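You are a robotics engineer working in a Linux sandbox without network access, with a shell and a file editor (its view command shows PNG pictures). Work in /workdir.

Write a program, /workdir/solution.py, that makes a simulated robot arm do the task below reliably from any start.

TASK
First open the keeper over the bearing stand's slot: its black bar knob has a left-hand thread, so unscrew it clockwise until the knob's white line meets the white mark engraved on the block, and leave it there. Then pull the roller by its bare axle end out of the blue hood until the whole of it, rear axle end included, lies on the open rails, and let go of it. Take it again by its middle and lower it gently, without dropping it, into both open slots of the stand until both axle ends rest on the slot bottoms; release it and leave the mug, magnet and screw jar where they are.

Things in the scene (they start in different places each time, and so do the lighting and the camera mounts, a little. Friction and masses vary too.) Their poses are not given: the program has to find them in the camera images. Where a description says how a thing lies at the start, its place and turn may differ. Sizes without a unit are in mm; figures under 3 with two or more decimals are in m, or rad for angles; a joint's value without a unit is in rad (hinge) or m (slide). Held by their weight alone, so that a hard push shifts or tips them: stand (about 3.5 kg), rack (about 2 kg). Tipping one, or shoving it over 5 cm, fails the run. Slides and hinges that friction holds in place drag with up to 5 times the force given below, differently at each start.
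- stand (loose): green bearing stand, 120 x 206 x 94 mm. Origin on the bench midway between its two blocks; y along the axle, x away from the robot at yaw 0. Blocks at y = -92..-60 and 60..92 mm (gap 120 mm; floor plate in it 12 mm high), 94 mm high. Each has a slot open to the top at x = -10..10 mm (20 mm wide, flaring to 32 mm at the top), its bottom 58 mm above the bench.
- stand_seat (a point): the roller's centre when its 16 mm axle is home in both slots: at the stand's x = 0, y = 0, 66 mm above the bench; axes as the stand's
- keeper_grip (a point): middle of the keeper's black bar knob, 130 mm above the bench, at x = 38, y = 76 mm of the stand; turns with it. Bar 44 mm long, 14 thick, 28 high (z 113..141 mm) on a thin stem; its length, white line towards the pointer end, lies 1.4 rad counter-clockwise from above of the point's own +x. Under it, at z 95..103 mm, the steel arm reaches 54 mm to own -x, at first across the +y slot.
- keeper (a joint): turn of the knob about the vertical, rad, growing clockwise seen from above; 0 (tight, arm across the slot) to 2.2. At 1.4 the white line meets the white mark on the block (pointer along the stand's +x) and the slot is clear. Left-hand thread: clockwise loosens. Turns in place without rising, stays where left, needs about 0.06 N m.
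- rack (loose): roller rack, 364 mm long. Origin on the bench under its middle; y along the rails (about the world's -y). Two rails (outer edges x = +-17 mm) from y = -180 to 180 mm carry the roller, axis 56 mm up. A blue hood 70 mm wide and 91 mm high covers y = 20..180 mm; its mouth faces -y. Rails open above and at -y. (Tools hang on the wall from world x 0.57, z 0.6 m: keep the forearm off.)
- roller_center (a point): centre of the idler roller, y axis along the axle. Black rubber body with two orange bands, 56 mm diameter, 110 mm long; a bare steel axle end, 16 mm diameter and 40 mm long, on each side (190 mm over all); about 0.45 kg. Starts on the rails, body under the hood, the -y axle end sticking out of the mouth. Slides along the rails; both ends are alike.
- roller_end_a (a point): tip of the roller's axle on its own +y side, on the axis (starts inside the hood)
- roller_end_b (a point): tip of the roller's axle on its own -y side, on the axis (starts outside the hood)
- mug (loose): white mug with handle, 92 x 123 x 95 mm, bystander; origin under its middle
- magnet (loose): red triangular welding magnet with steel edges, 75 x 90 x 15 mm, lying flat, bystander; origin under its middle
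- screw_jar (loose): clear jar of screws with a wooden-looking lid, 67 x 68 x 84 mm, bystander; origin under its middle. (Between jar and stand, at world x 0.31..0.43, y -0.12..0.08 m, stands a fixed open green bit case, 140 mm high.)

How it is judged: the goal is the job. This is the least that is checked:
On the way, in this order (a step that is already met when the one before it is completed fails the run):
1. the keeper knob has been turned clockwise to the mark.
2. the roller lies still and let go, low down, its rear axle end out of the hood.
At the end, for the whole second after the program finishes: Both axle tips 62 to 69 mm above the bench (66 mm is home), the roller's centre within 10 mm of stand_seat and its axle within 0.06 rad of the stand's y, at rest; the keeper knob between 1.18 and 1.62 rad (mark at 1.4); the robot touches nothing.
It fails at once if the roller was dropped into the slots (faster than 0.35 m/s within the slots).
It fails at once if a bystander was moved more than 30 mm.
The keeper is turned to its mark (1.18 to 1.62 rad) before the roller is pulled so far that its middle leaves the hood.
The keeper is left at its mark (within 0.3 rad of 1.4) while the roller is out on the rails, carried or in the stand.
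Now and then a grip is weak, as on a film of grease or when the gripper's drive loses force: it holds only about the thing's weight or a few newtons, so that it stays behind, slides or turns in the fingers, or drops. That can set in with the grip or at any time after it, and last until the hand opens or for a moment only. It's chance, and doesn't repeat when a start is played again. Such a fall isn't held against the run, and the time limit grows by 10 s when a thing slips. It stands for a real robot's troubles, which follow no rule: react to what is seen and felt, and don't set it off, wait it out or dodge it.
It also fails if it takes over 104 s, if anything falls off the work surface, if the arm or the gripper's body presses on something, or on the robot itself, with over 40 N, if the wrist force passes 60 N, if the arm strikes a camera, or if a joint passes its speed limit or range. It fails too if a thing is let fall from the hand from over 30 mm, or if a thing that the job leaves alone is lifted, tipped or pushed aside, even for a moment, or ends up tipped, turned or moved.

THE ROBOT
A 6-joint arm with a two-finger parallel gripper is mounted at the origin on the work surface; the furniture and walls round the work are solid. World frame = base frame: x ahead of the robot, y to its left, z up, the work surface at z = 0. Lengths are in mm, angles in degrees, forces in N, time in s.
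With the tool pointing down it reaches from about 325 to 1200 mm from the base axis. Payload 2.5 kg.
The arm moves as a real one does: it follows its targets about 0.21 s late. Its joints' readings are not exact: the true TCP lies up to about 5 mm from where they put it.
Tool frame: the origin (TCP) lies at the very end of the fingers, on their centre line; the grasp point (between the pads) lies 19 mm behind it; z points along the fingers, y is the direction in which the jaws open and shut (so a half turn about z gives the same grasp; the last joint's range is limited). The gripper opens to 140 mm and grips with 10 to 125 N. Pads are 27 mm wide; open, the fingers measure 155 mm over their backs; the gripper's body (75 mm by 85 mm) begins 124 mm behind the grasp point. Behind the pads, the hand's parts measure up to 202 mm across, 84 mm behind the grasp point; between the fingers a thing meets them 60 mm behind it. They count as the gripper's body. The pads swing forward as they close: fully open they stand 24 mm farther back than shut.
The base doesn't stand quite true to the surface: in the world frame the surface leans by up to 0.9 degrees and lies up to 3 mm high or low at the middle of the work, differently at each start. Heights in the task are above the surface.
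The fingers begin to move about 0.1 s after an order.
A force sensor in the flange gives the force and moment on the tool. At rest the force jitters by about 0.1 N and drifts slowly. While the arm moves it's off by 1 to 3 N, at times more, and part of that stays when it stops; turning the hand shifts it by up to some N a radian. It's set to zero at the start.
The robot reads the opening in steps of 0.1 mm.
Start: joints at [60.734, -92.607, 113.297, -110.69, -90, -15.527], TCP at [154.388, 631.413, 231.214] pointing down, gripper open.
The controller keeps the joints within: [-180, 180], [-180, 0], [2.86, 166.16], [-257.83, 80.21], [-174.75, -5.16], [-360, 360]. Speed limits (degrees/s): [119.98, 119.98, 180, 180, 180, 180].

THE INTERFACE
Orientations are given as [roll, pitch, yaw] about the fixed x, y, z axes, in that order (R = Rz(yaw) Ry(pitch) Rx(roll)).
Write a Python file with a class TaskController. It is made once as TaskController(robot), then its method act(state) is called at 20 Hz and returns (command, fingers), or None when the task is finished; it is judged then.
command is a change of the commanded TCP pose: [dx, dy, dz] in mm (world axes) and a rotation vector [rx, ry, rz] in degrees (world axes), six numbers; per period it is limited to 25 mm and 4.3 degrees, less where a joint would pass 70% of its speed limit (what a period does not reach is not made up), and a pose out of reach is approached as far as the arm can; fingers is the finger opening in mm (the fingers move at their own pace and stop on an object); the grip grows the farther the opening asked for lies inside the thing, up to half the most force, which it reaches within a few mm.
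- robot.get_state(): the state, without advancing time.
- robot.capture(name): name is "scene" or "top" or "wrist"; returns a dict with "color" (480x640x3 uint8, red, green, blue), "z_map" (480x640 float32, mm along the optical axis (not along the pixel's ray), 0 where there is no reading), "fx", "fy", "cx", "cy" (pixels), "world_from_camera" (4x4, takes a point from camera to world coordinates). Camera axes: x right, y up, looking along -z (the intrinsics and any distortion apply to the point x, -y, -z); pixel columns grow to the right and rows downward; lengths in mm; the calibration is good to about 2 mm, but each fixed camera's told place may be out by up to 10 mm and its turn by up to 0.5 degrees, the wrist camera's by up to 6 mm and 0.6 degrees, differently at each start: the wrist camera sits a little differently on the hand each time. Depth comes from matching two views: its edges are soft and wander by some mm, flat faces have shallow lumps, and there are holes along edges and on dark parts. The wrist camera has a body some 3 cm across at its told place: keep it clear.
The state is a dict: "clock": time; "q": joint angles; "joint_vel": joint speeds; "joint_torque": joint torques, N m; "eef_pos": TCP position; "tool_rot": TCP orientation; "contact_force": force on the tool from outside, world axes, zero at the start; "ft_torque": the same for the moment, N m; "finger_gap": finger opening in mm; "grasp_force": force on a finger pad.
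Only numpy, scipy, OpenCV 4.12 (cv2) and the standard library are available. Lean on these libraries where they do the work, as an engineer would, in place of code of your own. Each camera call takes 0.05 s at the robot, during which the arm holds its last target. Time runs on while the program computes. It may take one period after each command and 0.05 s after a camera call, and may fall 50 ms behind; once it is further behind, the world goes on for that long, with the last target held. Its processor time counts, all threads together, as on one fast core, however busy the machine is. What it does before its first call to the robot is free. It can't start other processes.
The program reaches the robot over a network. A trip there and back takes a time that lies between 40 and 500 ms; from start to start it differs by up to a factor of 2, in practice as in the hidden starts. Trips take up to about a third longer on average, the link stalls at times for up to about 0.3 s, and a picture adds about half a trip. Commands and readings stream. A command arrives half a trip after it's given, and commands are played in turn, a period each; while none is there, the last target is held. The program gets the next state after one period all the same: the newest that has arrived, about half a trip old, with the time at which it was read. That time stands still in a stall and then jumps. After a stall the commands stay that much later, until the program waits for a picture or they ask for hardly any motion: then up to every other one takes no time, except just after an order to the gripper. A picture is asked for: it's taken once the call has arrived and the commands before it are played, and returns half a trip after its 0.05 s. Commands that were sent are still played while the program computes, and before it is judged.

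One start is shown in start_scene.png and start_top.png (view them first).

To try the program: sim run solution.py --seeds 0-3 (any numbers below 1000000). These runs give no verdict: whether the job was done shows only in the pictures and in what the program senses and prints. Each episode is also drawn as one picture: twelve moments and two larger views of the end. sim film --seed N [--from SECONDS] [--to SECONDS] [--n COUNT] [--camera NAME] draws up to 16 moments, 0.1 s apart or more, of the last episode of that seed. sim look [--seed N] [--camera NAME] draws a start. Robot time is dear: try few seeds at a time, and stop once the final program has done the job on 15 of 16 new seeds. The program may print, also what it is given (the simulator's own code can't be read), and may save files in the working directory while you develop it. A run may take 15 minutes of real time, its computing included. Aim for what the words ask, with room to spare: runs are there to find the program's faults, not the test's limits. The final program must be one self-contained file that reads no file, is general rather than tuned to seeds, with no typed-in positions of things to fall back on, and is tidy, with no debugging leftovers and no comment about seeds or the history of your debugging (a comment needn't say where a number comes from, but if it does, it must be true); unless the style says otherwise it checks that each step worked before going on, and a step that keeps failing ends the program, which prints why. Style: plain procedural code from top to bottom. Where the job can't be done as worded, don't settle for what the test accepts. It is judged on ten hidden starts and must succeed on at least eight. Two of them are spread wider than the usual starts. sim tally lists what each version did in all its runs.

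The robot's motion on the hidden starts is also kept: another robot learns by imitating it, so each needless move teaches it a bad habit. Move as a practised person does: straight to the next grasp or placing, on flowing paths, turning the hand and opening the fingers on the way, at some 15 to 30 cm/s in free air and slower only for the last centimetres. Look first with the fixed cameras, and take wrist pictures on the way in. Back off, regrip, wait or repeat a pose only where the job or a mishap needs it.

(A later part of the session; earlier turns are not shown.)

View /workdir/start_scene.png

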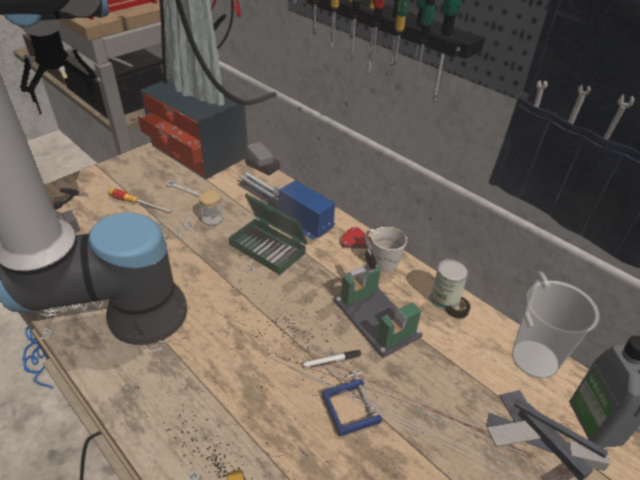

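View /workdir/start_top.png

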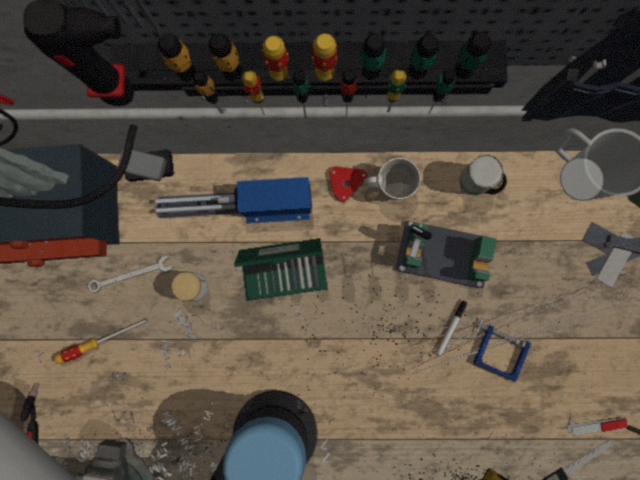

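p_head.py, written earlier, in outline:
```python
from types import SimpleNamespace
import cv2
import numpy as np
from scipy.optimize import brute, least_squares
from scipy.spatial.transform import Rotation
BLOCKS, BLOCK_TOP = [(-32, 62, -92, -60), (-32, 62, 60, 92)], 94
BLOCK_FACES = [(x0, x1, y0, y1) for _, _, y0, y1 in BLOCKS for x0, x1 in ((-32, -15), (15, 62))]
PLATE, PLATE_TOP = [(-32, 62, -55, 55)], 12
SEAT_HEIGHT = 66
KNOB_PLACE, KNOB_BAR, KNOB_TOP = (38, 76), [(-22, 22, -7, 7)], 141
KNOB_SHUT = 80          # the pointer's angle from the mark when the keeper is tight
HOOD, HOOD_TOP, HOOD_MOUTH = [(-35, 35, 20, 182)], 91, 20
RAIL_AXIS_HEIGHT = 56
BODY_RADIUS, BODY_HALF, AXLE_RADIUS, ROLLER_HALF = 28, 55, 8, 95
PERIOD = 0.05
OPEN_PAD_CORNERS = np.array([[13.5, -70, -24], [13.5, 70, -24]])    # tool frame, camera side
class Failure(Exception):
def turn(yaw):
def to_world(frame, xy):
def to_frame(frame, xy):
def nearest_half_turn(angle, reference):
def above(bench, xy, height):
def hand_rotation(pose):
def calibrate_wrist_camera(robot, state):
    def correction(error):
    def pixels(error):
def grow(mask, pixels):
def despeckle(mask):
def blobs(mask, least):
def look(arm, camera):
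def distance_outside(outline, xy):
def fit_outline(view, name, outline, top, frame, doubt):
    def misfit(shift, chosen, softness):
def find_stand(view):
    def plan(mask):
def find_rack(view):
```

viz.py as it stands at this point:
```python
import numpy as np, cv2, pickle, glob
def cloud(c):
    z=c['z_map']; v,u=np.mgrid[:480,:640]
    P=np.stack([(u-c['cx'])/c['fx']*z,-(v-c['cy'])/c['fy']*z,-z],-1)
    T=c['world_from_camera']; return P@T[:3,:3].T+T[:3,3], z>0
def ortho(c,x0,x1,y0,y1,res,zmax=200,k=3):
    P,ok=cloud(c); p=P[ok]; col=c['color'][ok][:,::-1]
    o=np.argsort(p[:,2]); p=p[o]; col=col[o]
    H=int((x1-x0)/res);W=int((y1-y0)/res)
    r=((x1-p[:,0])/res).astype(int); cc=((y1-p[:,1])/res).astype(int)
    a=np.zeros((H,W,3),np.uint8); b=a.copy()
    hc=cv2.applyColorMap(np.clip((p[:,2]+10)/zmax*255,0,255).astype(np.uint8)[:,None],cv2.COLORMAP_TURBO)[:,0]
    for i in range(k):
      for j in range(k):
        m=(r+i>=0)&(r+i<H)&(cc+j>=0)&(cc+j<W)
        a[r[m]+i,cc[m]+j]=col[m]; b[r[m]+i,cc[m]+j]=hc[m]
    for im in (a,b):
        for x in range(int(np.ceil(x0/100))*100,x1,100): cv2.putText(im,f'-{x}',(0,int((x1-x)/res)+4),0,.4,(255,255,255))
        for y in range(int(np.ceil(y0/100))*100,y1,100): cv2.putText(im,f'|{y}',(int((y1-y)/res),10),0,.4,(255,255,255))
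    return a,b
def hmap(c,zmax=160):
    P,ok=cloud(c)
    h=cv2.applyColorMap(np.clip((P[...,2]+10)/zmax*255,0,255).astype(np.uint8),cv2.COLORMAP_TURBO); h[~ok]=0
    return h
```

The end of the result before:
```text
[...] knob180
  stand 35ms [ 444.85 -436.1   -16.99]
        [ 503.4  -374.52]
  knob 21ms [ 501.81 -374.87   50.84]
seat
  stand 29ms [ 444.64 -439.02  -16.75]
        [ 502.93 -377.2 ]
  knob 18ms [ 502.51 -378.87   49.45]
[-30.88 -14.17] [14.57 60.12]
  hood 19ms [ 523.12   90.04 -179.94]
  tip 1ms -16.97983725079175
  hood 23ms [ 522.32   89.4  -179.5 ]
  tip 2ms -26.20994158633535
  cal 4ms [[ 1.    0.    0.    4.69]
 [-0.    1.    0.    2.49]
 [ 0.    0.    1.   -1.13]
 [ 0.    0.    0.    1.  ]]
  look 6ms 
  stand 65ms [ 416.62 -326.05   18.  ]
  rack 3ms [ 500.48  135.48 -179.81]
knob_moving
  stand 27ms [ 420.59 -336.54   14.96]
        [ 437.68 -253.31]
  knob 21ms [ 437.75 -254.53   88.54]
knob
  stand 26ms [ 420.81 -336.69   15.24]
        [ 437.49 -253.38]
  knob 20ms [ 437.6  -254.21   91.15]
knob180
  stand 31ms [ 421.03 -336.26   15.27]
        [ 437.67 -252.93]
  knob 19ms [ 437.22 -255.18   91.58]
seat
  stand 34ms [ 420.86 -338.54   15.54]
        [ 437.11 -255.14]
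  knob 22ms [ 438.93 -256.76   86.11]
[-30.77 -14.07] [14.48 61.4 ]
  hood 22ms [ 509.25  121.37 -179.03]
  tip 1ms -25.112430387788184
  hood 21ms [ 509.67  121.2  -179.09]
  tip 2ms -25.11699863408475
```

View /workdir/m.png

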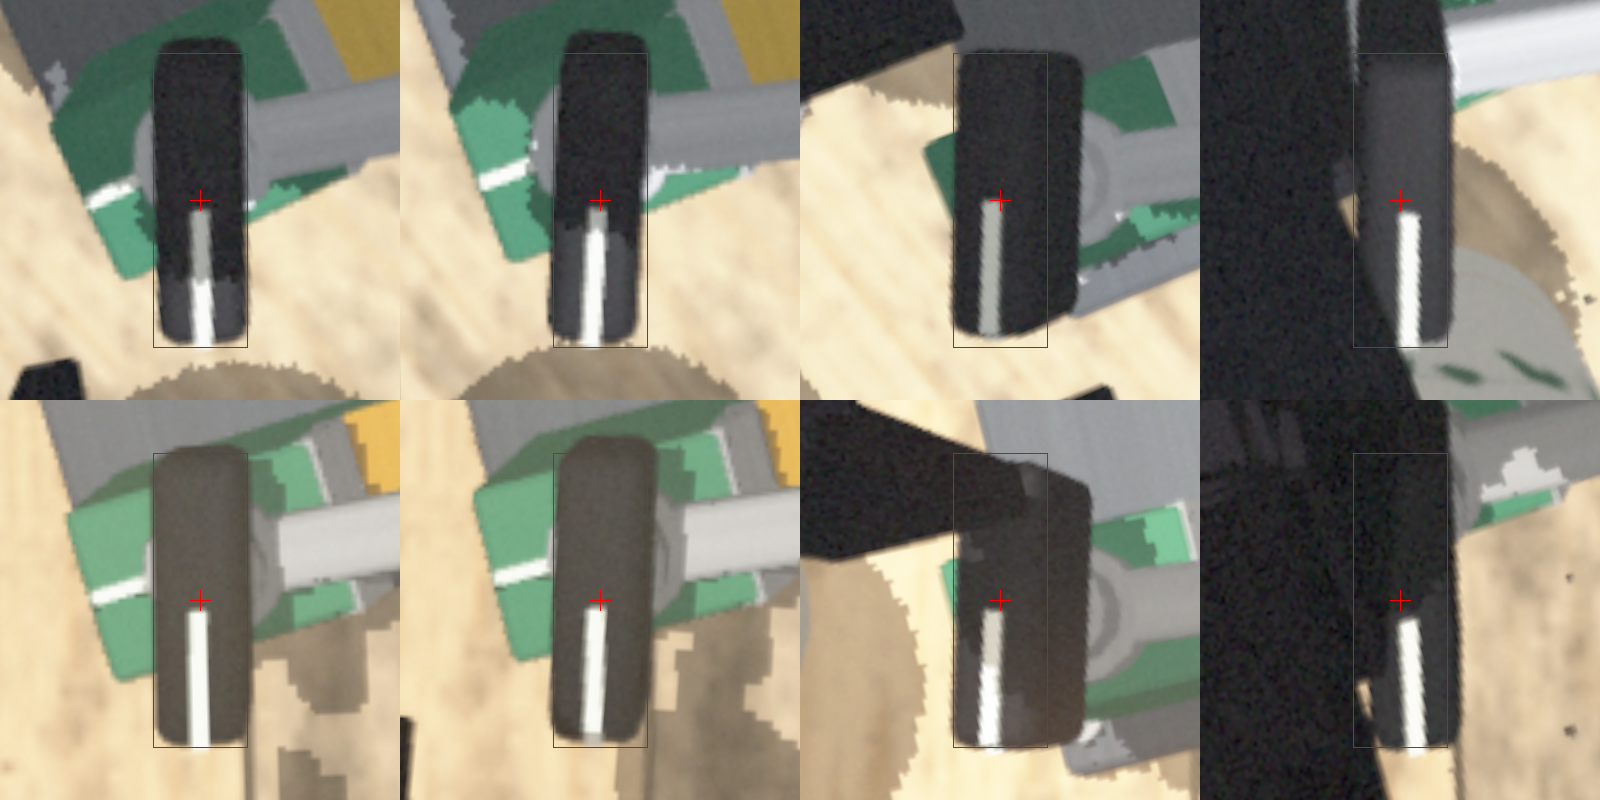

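```bash
cd /workdir; cat > t3.py <<'E'
from p_head import *
import pickle,glob,itertools,sys
np.set_printoptions(precision=3,suppress=True,linewidth=200)
for f in sorted(glob.glob(sys.argv[1])):
    cs=[c for n,c in pickle.load(open(f,'rb'))['pics'] if abs(c['fx']-450)<5][1:]
    sift=cv2.SIFT_create(contrastThreshold=.015); F=[sift.detectAndCompute(c['color'],None) for c in cs]; M=[]
    def W(e,c,uvz):
        x=(uvz[:,0]-c['cx'])/c['fx']; y=-(uvz[:,1]-c['cy'])/c['fy']; s=(1+e[7])*(1+e[6]*(x*x+y*y)); z=uvz[:,2]*(1+e[8])
        p=Rotation.from_rotvec(e[3:6],degrees=True).apply(np.c_[x*s*z,y*s*z,-z])+e[:3]; T=c['world_from_camera']; return p@T[:3,:3].T+T[:3,3]
    Z=[cv2.medianBlur(c['z_map'],5) for c in cs]
    for i,j in itertools.combinations(range(len(cs)),2):
        m=[a for a,b in cv2.BFMatcher().knnMatch(F[i][1],F[j][1],2) if a.distance<.7*b.distance]
        if not m: continue
        g=lambda k,ix:np.array([(*F[k][0][n].pt,Z[k][int(F[k][0][n].pt[1]),int(F[k][0][n].pt[0])]) for n in ix])
        a,b=g(i,[x.queryIdx for x in m]),g(j,[x.trainIdx for x in m]); A,B=W(np.zeros(9),cs[i],a),W(np.zeros(9),cs[j],b)
        k=(np.linalg.norm(A-B,axis=1)<14)&(A[:,2]<20)
        if k.sum()>5: M.append((i,j,a[k],b[k]))
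    for mask in ([1]*6+[0,0,0],[1]*7+[0,0],[1]*9):
        r=least_squares(lambda e:np.r_[np.concatenate([(W(e*mask,cs[i],a)-W(e*mask,cs[j],b)).ravel() for i,j,a,b in M]),e*.1],np.zeros(9),loss='soft_l1',f_scale=.5)
        print(len(r.fun)//3,r.x,np.median(abs(r.fun)))
E
python3 t3.py 'data/survey*'
```

```text
2515 [-2.333  2.298  0.404  0.169 -0.367 -0.214  0.     0.     0.   ] 0.2770057406335127
2515 [-2.081  2.085  0.021  0.196 -0.355 -0.217  0.012  0.     0.   ] 0.24560982916159446
2515 [-2.067  2.097  0.253  0.215 -0.36  -0.186  0.001  0.005  0.002] 0.19288255548519828
2848 [ 4.165  0.737  0.975  0.301 -0.076 -0.169  0.     0.     0.   ] 0.24484195173695866
2848 [ 4.437  0.686  0.484  0.317 -0.06  -0.15   0.01   0.     0.   ] 0.2237519615584347
2848 [ 4.434  0.607 -0.058  0.34  -0.064 -0.16  -0.     0.006 -0.   ] 0.191981240835986
```

```bash
cd /workdir; cat > p_move.py <<'E'

# ---------------------------------------------------------------- moving

def step(arm, pose):
    """Send one period's command, to the given pose."""
    rotation = (hand_rotation(pose) * hand_rotation(arm.pose).inv()).as_rotvec(degrees=True)
    command = np.r_[pose[:3] - arm.pose[:3], rotation]
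    arm.pose = pose
    arm.state = yield command, arm.fingers


def wait(arm, seconds, until=lambda: False):
    for _ in range(round(seconds / PERIOD)):
        if until():
            return
        yield from step(arm, arm.pose)


def leg(point, yaw, speed, fingers=None, pitch=0):
    """One stretch of a path; a finger opening, if given, is ordered as the stretch begins."""
    return SimpleNamespace(pose=np.r_[point, yaw, pitch], speed=speed, fingers=fingers)


def move(arm, *legs, stop=lambda: False):
    """Run through the legs with rounded corners and soft ends. False if stop() cut the move short."""
    poses = np.array([arm.pose] + [part.pose for part in legs])
    durations = [max(np.linalg.norm(change[:3]) / part.speed, np.linalg.norm(change[3:]) / TURN_SPEED, 0.01)
                 for change, part in zip(np.diff(poses, axis=0), legs)]
    knots = np.cumsum([0] + durations)
    ticks = np.arange(2 - len(BLEND), np.ceil(knots[-1] / PERIOD) + len(BLEND)) * PERIOD
    path = np.transpose([np.convolve(np.interp(ticks, knots, column), BLEND, "valid") for column in poses.T])
    for time, pose in zip(ticks[len(BLEND) // 2:], path):
        if stop():
            return False
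        for start, part in zip(knots, legs):
            if part.fingers is not None and max(time, 0) >= start:
                arm.fingers = part.fingers
        yield from step(arm, pose)
    return True


def measured_rotation(arm):
    return Rotation.from_euler("xyz", arm.state["tool_rot"], degrees=True)


def settle(arm):
    """Let the arm catch up with its target."""
    def arrived():
        angle = (measured_rotation(arm) * hand_rotation(arm.pose).inv()).magnitude()
        return np.linalg.norm(arm.state["eef_pos"] - arm.pose[:3]) < 2 and np.degrees(angle) < 2

    yield from wait(arm, 1, arrived)


def holding(arm, width):
    return abs(arm.state["finger_gap"] - width) < 4


def grip(arm, width):
    """Close on a thing of the given width. True if it is then between the pads."""
    arm.fingers = width - SQUEEZE
    yield from wait(arm, 1.2, lambda: holding(arm, width) and arm.state["grasp_force"] > 25)
    return holding(arm, width)


def release(arm, width):
    arm.fingers = width + CLEARANCE
    yield from wait(arm, 1.5, lambda: arm.state["finger_gap"] > width + CLEARANCE / 3)

E
cat > p_try.py <<'E'
FAST,BRISK,SLOW,TURN_SPEED=280,150,70,70
BLEND=np.hanning(11)[1:-1]/5
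SQUEEZE,CLEARANCE=10,22
CRUISE=168
def job(robot,state):
    arm=SimpleNamespace(robot=robot,state=state,pose=np.r_[state['eef_pos'],state['tool_rot'][2],0],fingers=140,camera_correction=calibrate_wrist_camera(robot,state))
    view=look(arm,'top'); stand,rack=find_stand(view),find_rack(view)
    hover=np.r_[to_world(stand,KNOB_PLACE),185]; yaw=stand[2]+72-180
    mid=(arm.pose[:3]+hover)/2; mid[:2]*=430/np.linalg.norm(mid[:2])
    yield from move(arm,leg(mid,(yaw+arm.pose[3])/2,FAST,40),leg(hover,yaw,FAST))
    view=look(arm,'wrist'); b=view.bench
    stand=fit_outline(view,'stand',BLOCK_FACES,94,stand,30)
    knob=fit_outline(view,'knob',KNOB_BAR,141,np.r_[to_world(stand,KNOB_PLACE),stand[2]+72],3); print(stand,knob)
    yield from move(arm,leg(above(b,knob[:2],152),knob[2]-180,BRISK),leg(above(b,knob[:2],116),knob[2]-180,SLOW))
    print((yield from grip(arm,14)))
    yield from move(arm,leg(arm.pose[:3],stand[2]-180,SLOW)); yield from settle(arm)
    yield from release(arm,14)
    view=look(arm,'wrist')
    print(fit_outline(view,'stand',BLOCK_FACES,94,stand,5))
    hover=np.r_[to_world(rack,(0,-5)),125]; yaw=rack[2]+90
    yield from move(arm,leg(above(b,knob[:2],CRUISE),arm.pose[3],BRISK),leg(np.r_[to_world(rack,(0,70)),CRUISE],yaw,FAST),leg(hover,yaw,FAST))
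    view=look(arm,'wrist'); b=view.bench
    rack=fit_outline(view,'hood',HOOD,91,rack,30); tip=find_axle_tip(view,rack); print(rack,tip); yaw=rack[2]+90
    y=min(tip+18,0); xy=to_world(rack,(0,y))
    yield from move(arm,leg(above(b,xy,100),yaw,BRISK),leg(above(b,xy,70),yaw,BRISK),leg(above(b,xy,42),yaw,SLOW))
    print((yield from grip(arm,16)))
    xy=to_world(rack,(0,y-tip-181))
    yield from move(arm,leg(above(b,xy,42),yaw,120)); yield from settle(arm)
    yield from release(arm,16)
    look(arm,'wrist')
    c=to_world(rack,(0,-86))
    yield from move(arm,leg(above(b,xy,95),yaw,BRISK),leg(above(b,c,105),yaw,BRISK,78))
    look(arm,'wrist');look(arm,'top');look(arm,'scene')
    yield from move(arm,leg(above(b,c,60),yaw,BRISK),leg(above(b,c,28),yaw,SLOW))
    print((yield from grip(arm,56)))
    yield from move(arm,leg(above(b,c,115),yaw,BRISK),leg([500,c[1]-70,CRUISE],yaw,FAST),leg(np.r_[stand[:2],CRUISE+5],stand[2]-90,FAST))
    look(arm,'wrist');look(arm,'top');look(arm,'scene');look(arm,'wrist')
class TaskController:
    def __init__(self, robot):
        self.robot, self.job = robot, None
    def act(self, state):
        try:
            if self.job is None:
                self.job = job(self.robot, state)
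                return next(self.job)
            return self.job.send(state)
        except StopIteration:
            return None
        except Failure as reason:
            print('Stopped:',reason)
E
cat > logger.py <<'E'

import pickle as _pk,time as _tm,traceback as _tb
_TC=TaskController
class _R:
    def __init__(s,r,L): s.r=r; s.L=L
    def get_state(s): return s.r.get_state()
    def capture(s,n):
        c=s.r.capture(n); c['st']=s.r.get_state(); c['k']=len(s.L['log']); s.L['pics'].append((n,c)); return c
class TaskController:
    def __init__(s,r): s.L={'pics':[],'log':[]}; s.c=_TC(_R(r,s.L))
    def act(s,st):
        try: o=s.c.act(st)
        except Exception: print(_tb.format_exc()); o=None
        if o is None:
            n=f"/workdir/data/run_{int(_tm.time())%100000}_{int(abs(s.L['pics'][1][1]['world_from_camera'][0,3])*100)}.pkl"; print(n,st['clock']); _pk.dump(s.L,open(n,'wb'))
        else: s.L['log'].append((st,o))
        return o
E
cat > show.py <<'E'
import sys
from viz import *
np.set_printoptions(precision=1,suppress=True,linewidth=200)
L=pickle.load(open(sys.argv[1],'rb'))
if len(sys.argv)>2:
  for st,o in L['log'][::int(sys.argv[4])]:
    if float(sys.argv[2])<st['clock']<float(sys.argv[3]): print(f"{st['clock']:.2f}",st['eef_pos'],f"{st['tool_rot'][2]:.1f} gap {st['finger_gap']:.1f}/{o[1]:.0f} gf {st['grasp_force']:.0f}",st['contact_force'],np.round(st['ft_torque'],2).tolist())
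else:
  im=[c['color'][...,::-1].copy() for n,c in L['pics'][2:]]
  for a,(n,c) in zip(im,L['pics'][2:]): cv2.putText(a,f"{c['st']['clock']:.1f}",(5,25),0,.8,(0,0,255),2)
  while len(im)%3: im.append(im[0]*0)
  cv2.imwrite('m.png',cv2.resize(np.vstack([np.hstack(im[i:i+3]) for i in range(0,len(im),3)]),None,fx=.75,fy=.75,interpolation=cv2.INTER_AREA))
E
cat p_head.py p_move.py p_try.py logger.py > dev.py; sim run dev.py --seeds 2-2; f=$(ls -t data/run*|head -1); python3 show.py $f; python3 show.py $f 5.3 30 3
```

View /workdir/m.png

```text
seed 2: ran (25.02 s, 0.17 s of it while the program computed)
  peaks (forces smoothed over 0.04 s; joint_speed as a share of its limit): {'wrist_N': 17.34, 'joint_speed': 0.39}
  printed:
    [ 427.65419515 -339.20403267  -14.01974737] [ 481.86281249 -276.10942611   57.43031378]
    True
    [ 427.9555366  -338.63535934  -14.26459442]
    [ 520.79793326  127.89263442 -182.79666971] -29.229844785908593
    True
    True
    /workdir/data/run_88366_31361.pkl 22.5833
seed 2 drawn, picture: /workdir/pics/film_5_2.png
1 run
5.37 [ 484.7 -273.3  173.1] -121.0 gap 40.0/40 gf 0 [-2.8  2.6  0.1] [0.0, -0.03, 0.0]
5.52 [ 483.1 -275.   158.3] -121.9 gap 40.0/40 gf 0 [-3.9  1.5  0.8] [-0.03, -0.02, -0.01]
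5.65 [ 482.3 -275.8  146.5] -122.3 gap 40.0/40 gf 0 [-2.6  2.1 -0.3] [-0.03, -0.0, -0.0]
5.82 [ 482.  -276.1  134. ] -122.5 gap 40.0/40 gf 0 [-2.2  1.6 -0.3] [-0.02, -0.03, 0.01]
5.97 [ 481.9 -276.1  125. ] -122.6 gap 40.0/4 gf 0 [-3.1  2.   0.1] [-0.01, -0.04, 0.01]
6.12 [ 481.8 -276.   119.8] -122.6 gap 40.0/4 gf 0 [-2.6  1.8 -0. ] [-0.01, -0.03, 0.02]
6.23 [ 481.8 -276.1  118.2] -122.6 gap 28.1/4 gf 0 [-2.2  1.6  0.2] [0.0, -0.04, 0.01]
6.42 [ 482.1 -276.3  118.1] -122.6 gap 11.2/4 gf 63 [-6.5  6.4 14.2] [1.82, 1.71, -0.24]
6.55 [ 482.1 -276.3  118.1] -122.6 gap 11.2/4 gf 63 [-7.1  7.  15.3] [1.99, 1.93, -0.24]
6.71 [ 482.1 -276.3  118.1] -122.9 gap 11.2/4 gf 63 [-5.4  5.9 13.8] [1.58, 1.44, 0.15]
6.83 [ 482.2 -276.4  118.1] -125.1 gap 11.2/4 gf 63 [-4.4  5.  12.8] [1.23, 1.0, 0.27]
7.00 [ 482.2 -276.4  118.1] -132.5 gap 11.2/4 gf 63 [-3.9  5.  12.6] [1.24, 1.02, 0.29]
7.17 [ 482.2 -276.4  118.1] -143.1 gap 11.2/4 gf 63 [-3.6  5.8 13.1] [1.41, 1.07, 0.3]
7.30 [ 482.2 -276.4  118.1] -152.2 gap 11.2/4 gf 63 [-3.2  5.9 13.9] [1.61, 1.03, 0.29]
7.47 [ 482.3 -276.3  118.1] -163.8 gap 11.2/4 gf 63 [-2.6  6.3 13.5] [1.9, 0.89, 0.28]
7.62 [ 482.3 -276.3  118.1] -174.2 gap 11.2/4 gf 63 [-1.5  6.2 14.5] [2.2, 0.66, 0.28]
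7.77 [ 482.4 -276.2  118.1] 176.0 gap 11.2/4 gf 63 [-1.9  7.8 13.2] [2.44, 0.4, 0.3]
7.92 [ 482.4 -276.2  118.1] 169.5 gap 11.2/4 gf 63 [-0.3  6.9 13.6] [2.58, 0.2, 0.27]
8.06 [ 482.4 -276.2  118.1] 167.0 gap 11.2/36 gf 63 [ 0.3  7.7 14. ] [2.64, 0.13, 0.28]
8.21 [ 482.4 -276.2  118.1] 166.2 gap 11.2/36 gf 63 [ 0.2  7.6 13.4] [2.7, 0.12, 0.28]
8.37 [ 481.9 -276.1  117.6] 166.0 gap 31.6/36 gf 0 [-0.9  2.2  0.2] [-0.0, -0.03, 0.03]
8.78 [ 481.9 -276.1  117.5] 166.0 gap 36.0/36 gf 0 [-0.4  1.8  0.4] [-0.01, -0.03, -0.01]
8.91 [ 481.9 -276.1  117.5] 166.0 gap 36.0/36 gf 0 [-0.5  2.   0.1] [-0.02, -0.03, 0.02]
9.05 [ 481.8 -276.   118.8] 166.0 gap 36.0/36 gf 0 [-0.5  1.5 -0.4] [-0.01, -0.02, 0.02]
9.24 [ 481.8 -276.   130.8] 166.0 gap 36.0/36 gf 0 [-0.2  2.5 -1.8] [-0.04, -0.02, 0.02]
9.38 [ 482.2 -274.5  147.2] 166.5 gap 36.0/36 gf 0 [-1.2  1.   0.4] [-0.12, -0.02, 0.02]
9.53 [ 483.7 -263.2  161.4] 170.0 gap 36.0/36 gf 0 [-0.3 -0.  -0.2] [-0.19, -0.01, 0.02]
9.62 [ 485.3 -250.6  165.6] 173.8 gap 36.0/36 gf 0 [-1.5  0.  -0.6] [-0.13, -0.0, 0.03]
9.83 [ 490.3 -207.2  168.8] -173.2 gap 36.0/36 gf 0 [ 0.1  2.7 -0.9] [0.19, -0.07, 0.03]
9.97 [ 493.  -183.8  169. ] -166.2 gap 36.0/36 gf 0 [-1.8 -0.2  2. ] [-0.08, -0.03, 0.0]
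10.13 [ 497.1 -149.3  168.9] -155.7 gap 36.0/36 gf 0 [-1.6  0.   0.3] [-0.05, -0.02, 0.01]
10.28 [ 501.1 -115.4  168.8] -145.5 gap 36.0/36 gf 0 [-1.6  0.7 -0.2] [-0.02, -0.02, -0.01]
10.43 [504.8 -82.7 168.6] -135.6 gap 36.0/36 gf 0 [-3.   1.  -0.1] [-0.02, -0.03, 0.01]
10.58 [509.1 -46.1 168.5] -124.6 gap 36.0/36 gf 0 [-1.4  1.2 -0.2] [-0.02, -0.03, -0.0]
10.72 [512.9 -13.3 168.3] -114.7 gap 36.0/36 gf 0 [-2.7  2.6 -0.2] [-0.02, -0.04, 0.0]
10.88 [516.8  21.5 167.5] -104.6 gap 36.0/36 gf 0 [-4.   0.9  1.7] [-0.01, -0.06, -0.0]
11.03 [520.5  58.6 161. ] -96.8 gap 36.0/36 gf 0 [-3.1  1.   1. ] [-0.0, -0.07, 0.01]
11.18 [522.7  93.2 147. ] -93.6 gap 36.0/36 gf 0 [-2.8  0.9  0.2] [0.09, -0.04, 0.01]
11.68 [523.8 134.6 125.3] -92.5 gap 36.0/36 gf 0 [-3.3  0.5 -0.1] [0.01, -0.02, 0.0]
11.83 [523.8 135.2 125. ] -92.5 gap 36.0/36 gf 0 [-2.5  0.3  0.4] [0.01, -0.04, -0.0]
11.98 [523.7 135.7 123. ] -92.5 gap 36.0/36 gf 0 [-2.9  0.9  1.5] [-0.02, -0.04, -0.02]
12.11 [523.2 136.8 115.7] -92.6 gap 36.0/36 gf 0 [-2.9  1.2  0.3] [0.0, -0.05, -0.02]
12.26 [522.2 138.2  99.4] -92.7 gap 36.0/36 gf 0 [-2.1  0.2  0.3] [0.01, -0.05, -0.0]
12.43 [521.7 138.9  79.2] -92.8 gap 36.0/36 gf 0 [-2.9  1.1  0.3] [0.01, -0.05, 0.0]
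12.56 [521.4 139.   67.8] -92.8 gap 36.0/36 gf 0 [-2.8  0.7  0.2] [0.01, -0.04, -0.02]
12.73 [521.4 139.1  55.9] -92.8 gap 36.0/6 gf 0 [-2.   0.7  0.3] [0.01, -0.03, -0.01]
12.88 [521.3 139.1  50.2] -92.8 gap 36.0/6 gf 0 [-2.9  1.4  0.3] [-0.01, -0.04, -0.02]
13.03 [521.3 139.1  48.4] -92.8 gap 17.8/6 gf 1 [-2.8  1.   0.4] [-0.02, -0.35, -0.03]
13.18 [522.  139.1  48.4] -92.8 gap 12.1/6 gf 64 [-1.9  0.8  6.7] [-0.02, -0.31, -0.04]
13.32 [522.  139.1  48.4] -92.8 gap 12.1/6 gf 64 [-2.7  1.   8.2] [-0.03, 0.01, -0.03]
13.48 [522.1 139.6  48.3] -92.8 gap 12.1/6 gf 64 [-2.5 -2.4  7.1] [-1.07, -0.23, -0.01]
13.62 [522.3 144.   48.4] -92.8 gap 12.1/6 gf 64 [-2.  -3.4  7.3] [-1.14, -0.23, 0.01]
13.78 [523.  157.4  48.6] -92.8 gap 12.1/6 gf 64 [-2.2 -2.8  6.2] [-1.0, -0.26, 0.0]
13.94 [523.9 174.9  48.8] -92.8 gap 12.1/6 gf 64 [-1.6 -1.2  5.4] [-0.87, -0.39, 0.02]
14.08 [524.7 191.5  49. ] -92.8 gap 12.1/6 gf 63 [-0.5 -1.8  4.2] [-0.8, -0.6, 0.04]
14.22 [525.6 208.5  49.3] -92.8 gap 12.1/6 gf 63 [-1.4 -1.6  3. ] [-0.72, -0.82, 0.05]
14.37 [526.4 225.4  49.5] -92.8 gap 12.1/6 gf 63 [ 0.5 -1.8  2.9] [-0.7, -0.87, 0.06]
14.53 [527.3 244.4  49.8] -92.8 gap 12.1/6 gf 63 [-1.7 -1.5  2.1] [-0.68, -0.9, 0.06]
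14.68 [528.2 263.2  50. ] -92.8 gap 12.1/6 gf 63 [-0.2 -1.   3.2] [-0.62, -0.91, 0.07]
14.84 [529.  279.1  50.3] -92.8 gap 12.1/6 gf 63 [-0.4 -0.7  2.4] [-0.51, -0.97, 0.07]
14.97 [529.3 286.4  50.4] -92.8 gap 12.1/6 gf 63 [-0.7 -1.   3.5] [-0.55, -1.02, 0.08]
15.12 [529.4 289.7  50.4] -92.8 gap 12.1/38 gf 63 [-0.3 -0.8  3.5] [-0.63, -1.07, 0.11]
15.27 [529.4 290.4  50.4] -92.8 gap 12.1/38 gf 63 [-0.2 -1.3  3.2] [-0.68, -1.07, 0.11]
15.43 [528.9 290.6  50.1] -92.8 gap 30.3/38 gf 0 [-2.7  0.9  0.2] [0.01, 0.0, -0.0]
15.86 [528.8 290.7  50. ] -92.8 gap 38.0/38 gf 0 [-3.   0.9  0.5] [0.01, -0.05, -0.02]
16.01 [528.7 290.7  50. ] -92.8 gap 38.0/38 gf 0 [-2.8  0.7  0.4] [-0.0, -0.02, -0.01]
16.12 [528.6 290.7  51.3] -92.8 gap 38.0/38 gf 0 [-2.9  1.  -0.6] [0.0, -0.04, -0.01]
16.30 [528.6 290.6  61.7] -92.8 gap 38.0/78 gf 0 [-2.1  1.6 -0.4] [-0.01, -0.05, -0.01]
16.41 [528.8 290.3  73.8] -92.8 gap 38.0/78 gf 0 [-2.1  0.8 -0.5] [0.04, -0.03, 0.0]
16.58 [528.8 284.6  93.3] -92.8 gap 54.2/78 gf 0 [-2.7  1.5  0.2] [0.1, -0.04, -0.03]
16.76 [527.9 267.  103.6] -92.8 gap 78.0/78 gf 0 [-4.2  0.6  0.7] [0.03, -0.04, -0.01]
16.79 [527.7 262.6 104.7] -92.8 gap 78.0/78 gf 0 [-3.2  0.9 -0.2] [0.03, -0.06, -0.02]
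17.95 [525.  213.8 111.8] -92.8 gap 78.0/78 gf 0 [-3.   1.2 -0.3] [-0.01, -0.03, -0.01]
18.09 [525.  213.8 111.8] -92.8 gap 78.0/78 gf 0 [-2.5  1.2 -0.4] [-0.02, -0.04, -0.03]
18.25 [525.1 213.8 111.2] -92.8 gap 78.0/78 gf 0 [-2.5  1.6  0.7] [-0.0, -0.03, -0.01]
18.39 [525.2 213.8 106.1] -92.8 gap 78.0/78 gf 0 [-2.8  0.4  0.6] [-0.0, -0.03, -0.01]
18.55 [525.3 213.8  91.3] -92.8 gap 78.0/78 gf 0 [-2.9  2.2 -0.9] [0.0, -0.03, -0.02]
18.68 [525.2 213.8  77.1] -92.8 gap 78.0/78 gf 0 [-2.6  0.4  0.6] [0.02, -0.02, -0.02]
18.83 [525.1 213.8  62. ] -92.8 gap 78.0/78 gf 0 [-1.9  1.3 -0.1] [0.01, -0.02, -0.01]
18.97 [525.1 213.8  51.7] -92.8 gap 78.0/78 gf 0 [-2.7  1.8 -0.3] [-0.01, -0.02, -0.02]
19.15 [525.  213.8  40.8] -92.8 gap 78.0/46 gf 0 [-2.6  0.9  0.2] [-0.0, -0.04, -0.02]
19.30 [524.9 213.8  36.7] -92.8 gap 78.0/46 gf 0 [-2.5  1.   0.4] [-0.01, -0.03, 0.01]
19.43 [525.  213.8  35.4] -92.8 gap 72.1/46 gf 0 [-2.8  1.1 -0.1] [0.0, -0.04, -0.01]
19.57 [525.6 213.8  35.4] -92.8 gap 53.6/46 gf 65 [-2.3  0.9  5.6] [-0.16, -0.23, 0.02]
19.75 [525.6 213.8  35.4] -92.8 gap 53.6/46 gf 66 [-3.9  0.2  8.4] [-0.27, 0.28, 0.03]
19.88 [525.6 213.8  35.4] -92.8 gap 53.6/46 gf 66 [-2.8  0.6  6.2] [-0.19, -0.13, 0.03]
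20.02 [524.7 213.8  36.3] -92.8 gap 53.6/46 gf 64 [-3.2  1.1 -6.2] [0.04, 0.01, -0.0]
20.19 [524.3 213.7  46.1] -92.8 gap 53.6/46 gf 64 [-2.4  1.4 -6.6] [0.04, -0.05, 0.0]
20.36 [524.6 213.8  66.3] -92.8 gap 53.6/46 gf 64 [-2.9  0.5 -6.7] [0.03, -0.06, -0.01]
20.49 [524.7 213.6  85.4] -92.8 gap 53.6/46 gf 64 [-2.9  2.6 -6.3] [0.1, -0.07, -0.01]
20.64 [523.3 209.2 107.7] -92.8 gap 53.6/46 gf 64 [-2.4  3.8 -5.9] [0.27, -0.15, -0.01]
20.78 [518.1 193.9 128.8] -92.8 gap 53.6/46 gf 64 [-2.1  3.5 -6. ] [0.3, -0.14, -0.01]
20.94 [508.7 163.8 150.2] -92.9 gap 53.6/46 gf 65 [-3.1  0.5 -4.9] [0.15, -0.06, -0.01]
21.10 [499.6 125.9 163. ] -93.4 gap 53.6/46 gf 65 [-2.7  2.8 -4.5] [0.09, 0.0, -0.03]
21.24 [492.8  88.4 167. ] -94.1 gap 53.6/46 gf 65 [-4.2  4.  -5.9] [0.04, -0.05, -0.02]
21.38 [486.7  49.7 168.3] -95.0 gap 53.6/46 gf 65 [-3.   2.3 -6.1] [0.04, -0.05, -0.0]
21.54 [480.1   6.1 169. ] -96.0 gap 53.6/46 gf 65 [-3.2  1.2 -6.7] [0.05, -0.05, -0.01]
21.70 [473.6 -37.5 169.4] -97.0 gap 53.6/46 gf 65 [-3.8  0.4 -4.1] [0.05, -0.05, -0.02]
21.85 [467.4 -78.9 169.9] -98.0 gap 53.6/46 gf 65 [-1.8 -0.5 -5.9] [0.02, -0.07, 0.01]
21.99 [ 461.5 -118.   170.2] -98.9 gap 53.6/46 gf 65 [-1.3  0.3 -6.1] [0.02, -0.05, -0.02]
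22.15 [ 455.  -161.8  170.7] -99.9 gap 53.6/46 gf 65 [-3.3  1.2 -2.7] [0.02, -0.05, -0.01]
22.29 [ 449.1 -200.9  171.2] -100.8 gap 53.6/46 gf 65 [-3.3  1.  -5.6] [0.02, -0.05, -0.01]
22.44 [ 442.9 -242.4  171.6] -101.8 gap 53.6/46 gf 65 [-4.3  1.2 -5.7] [0.02, -0.06, -0.0]
```

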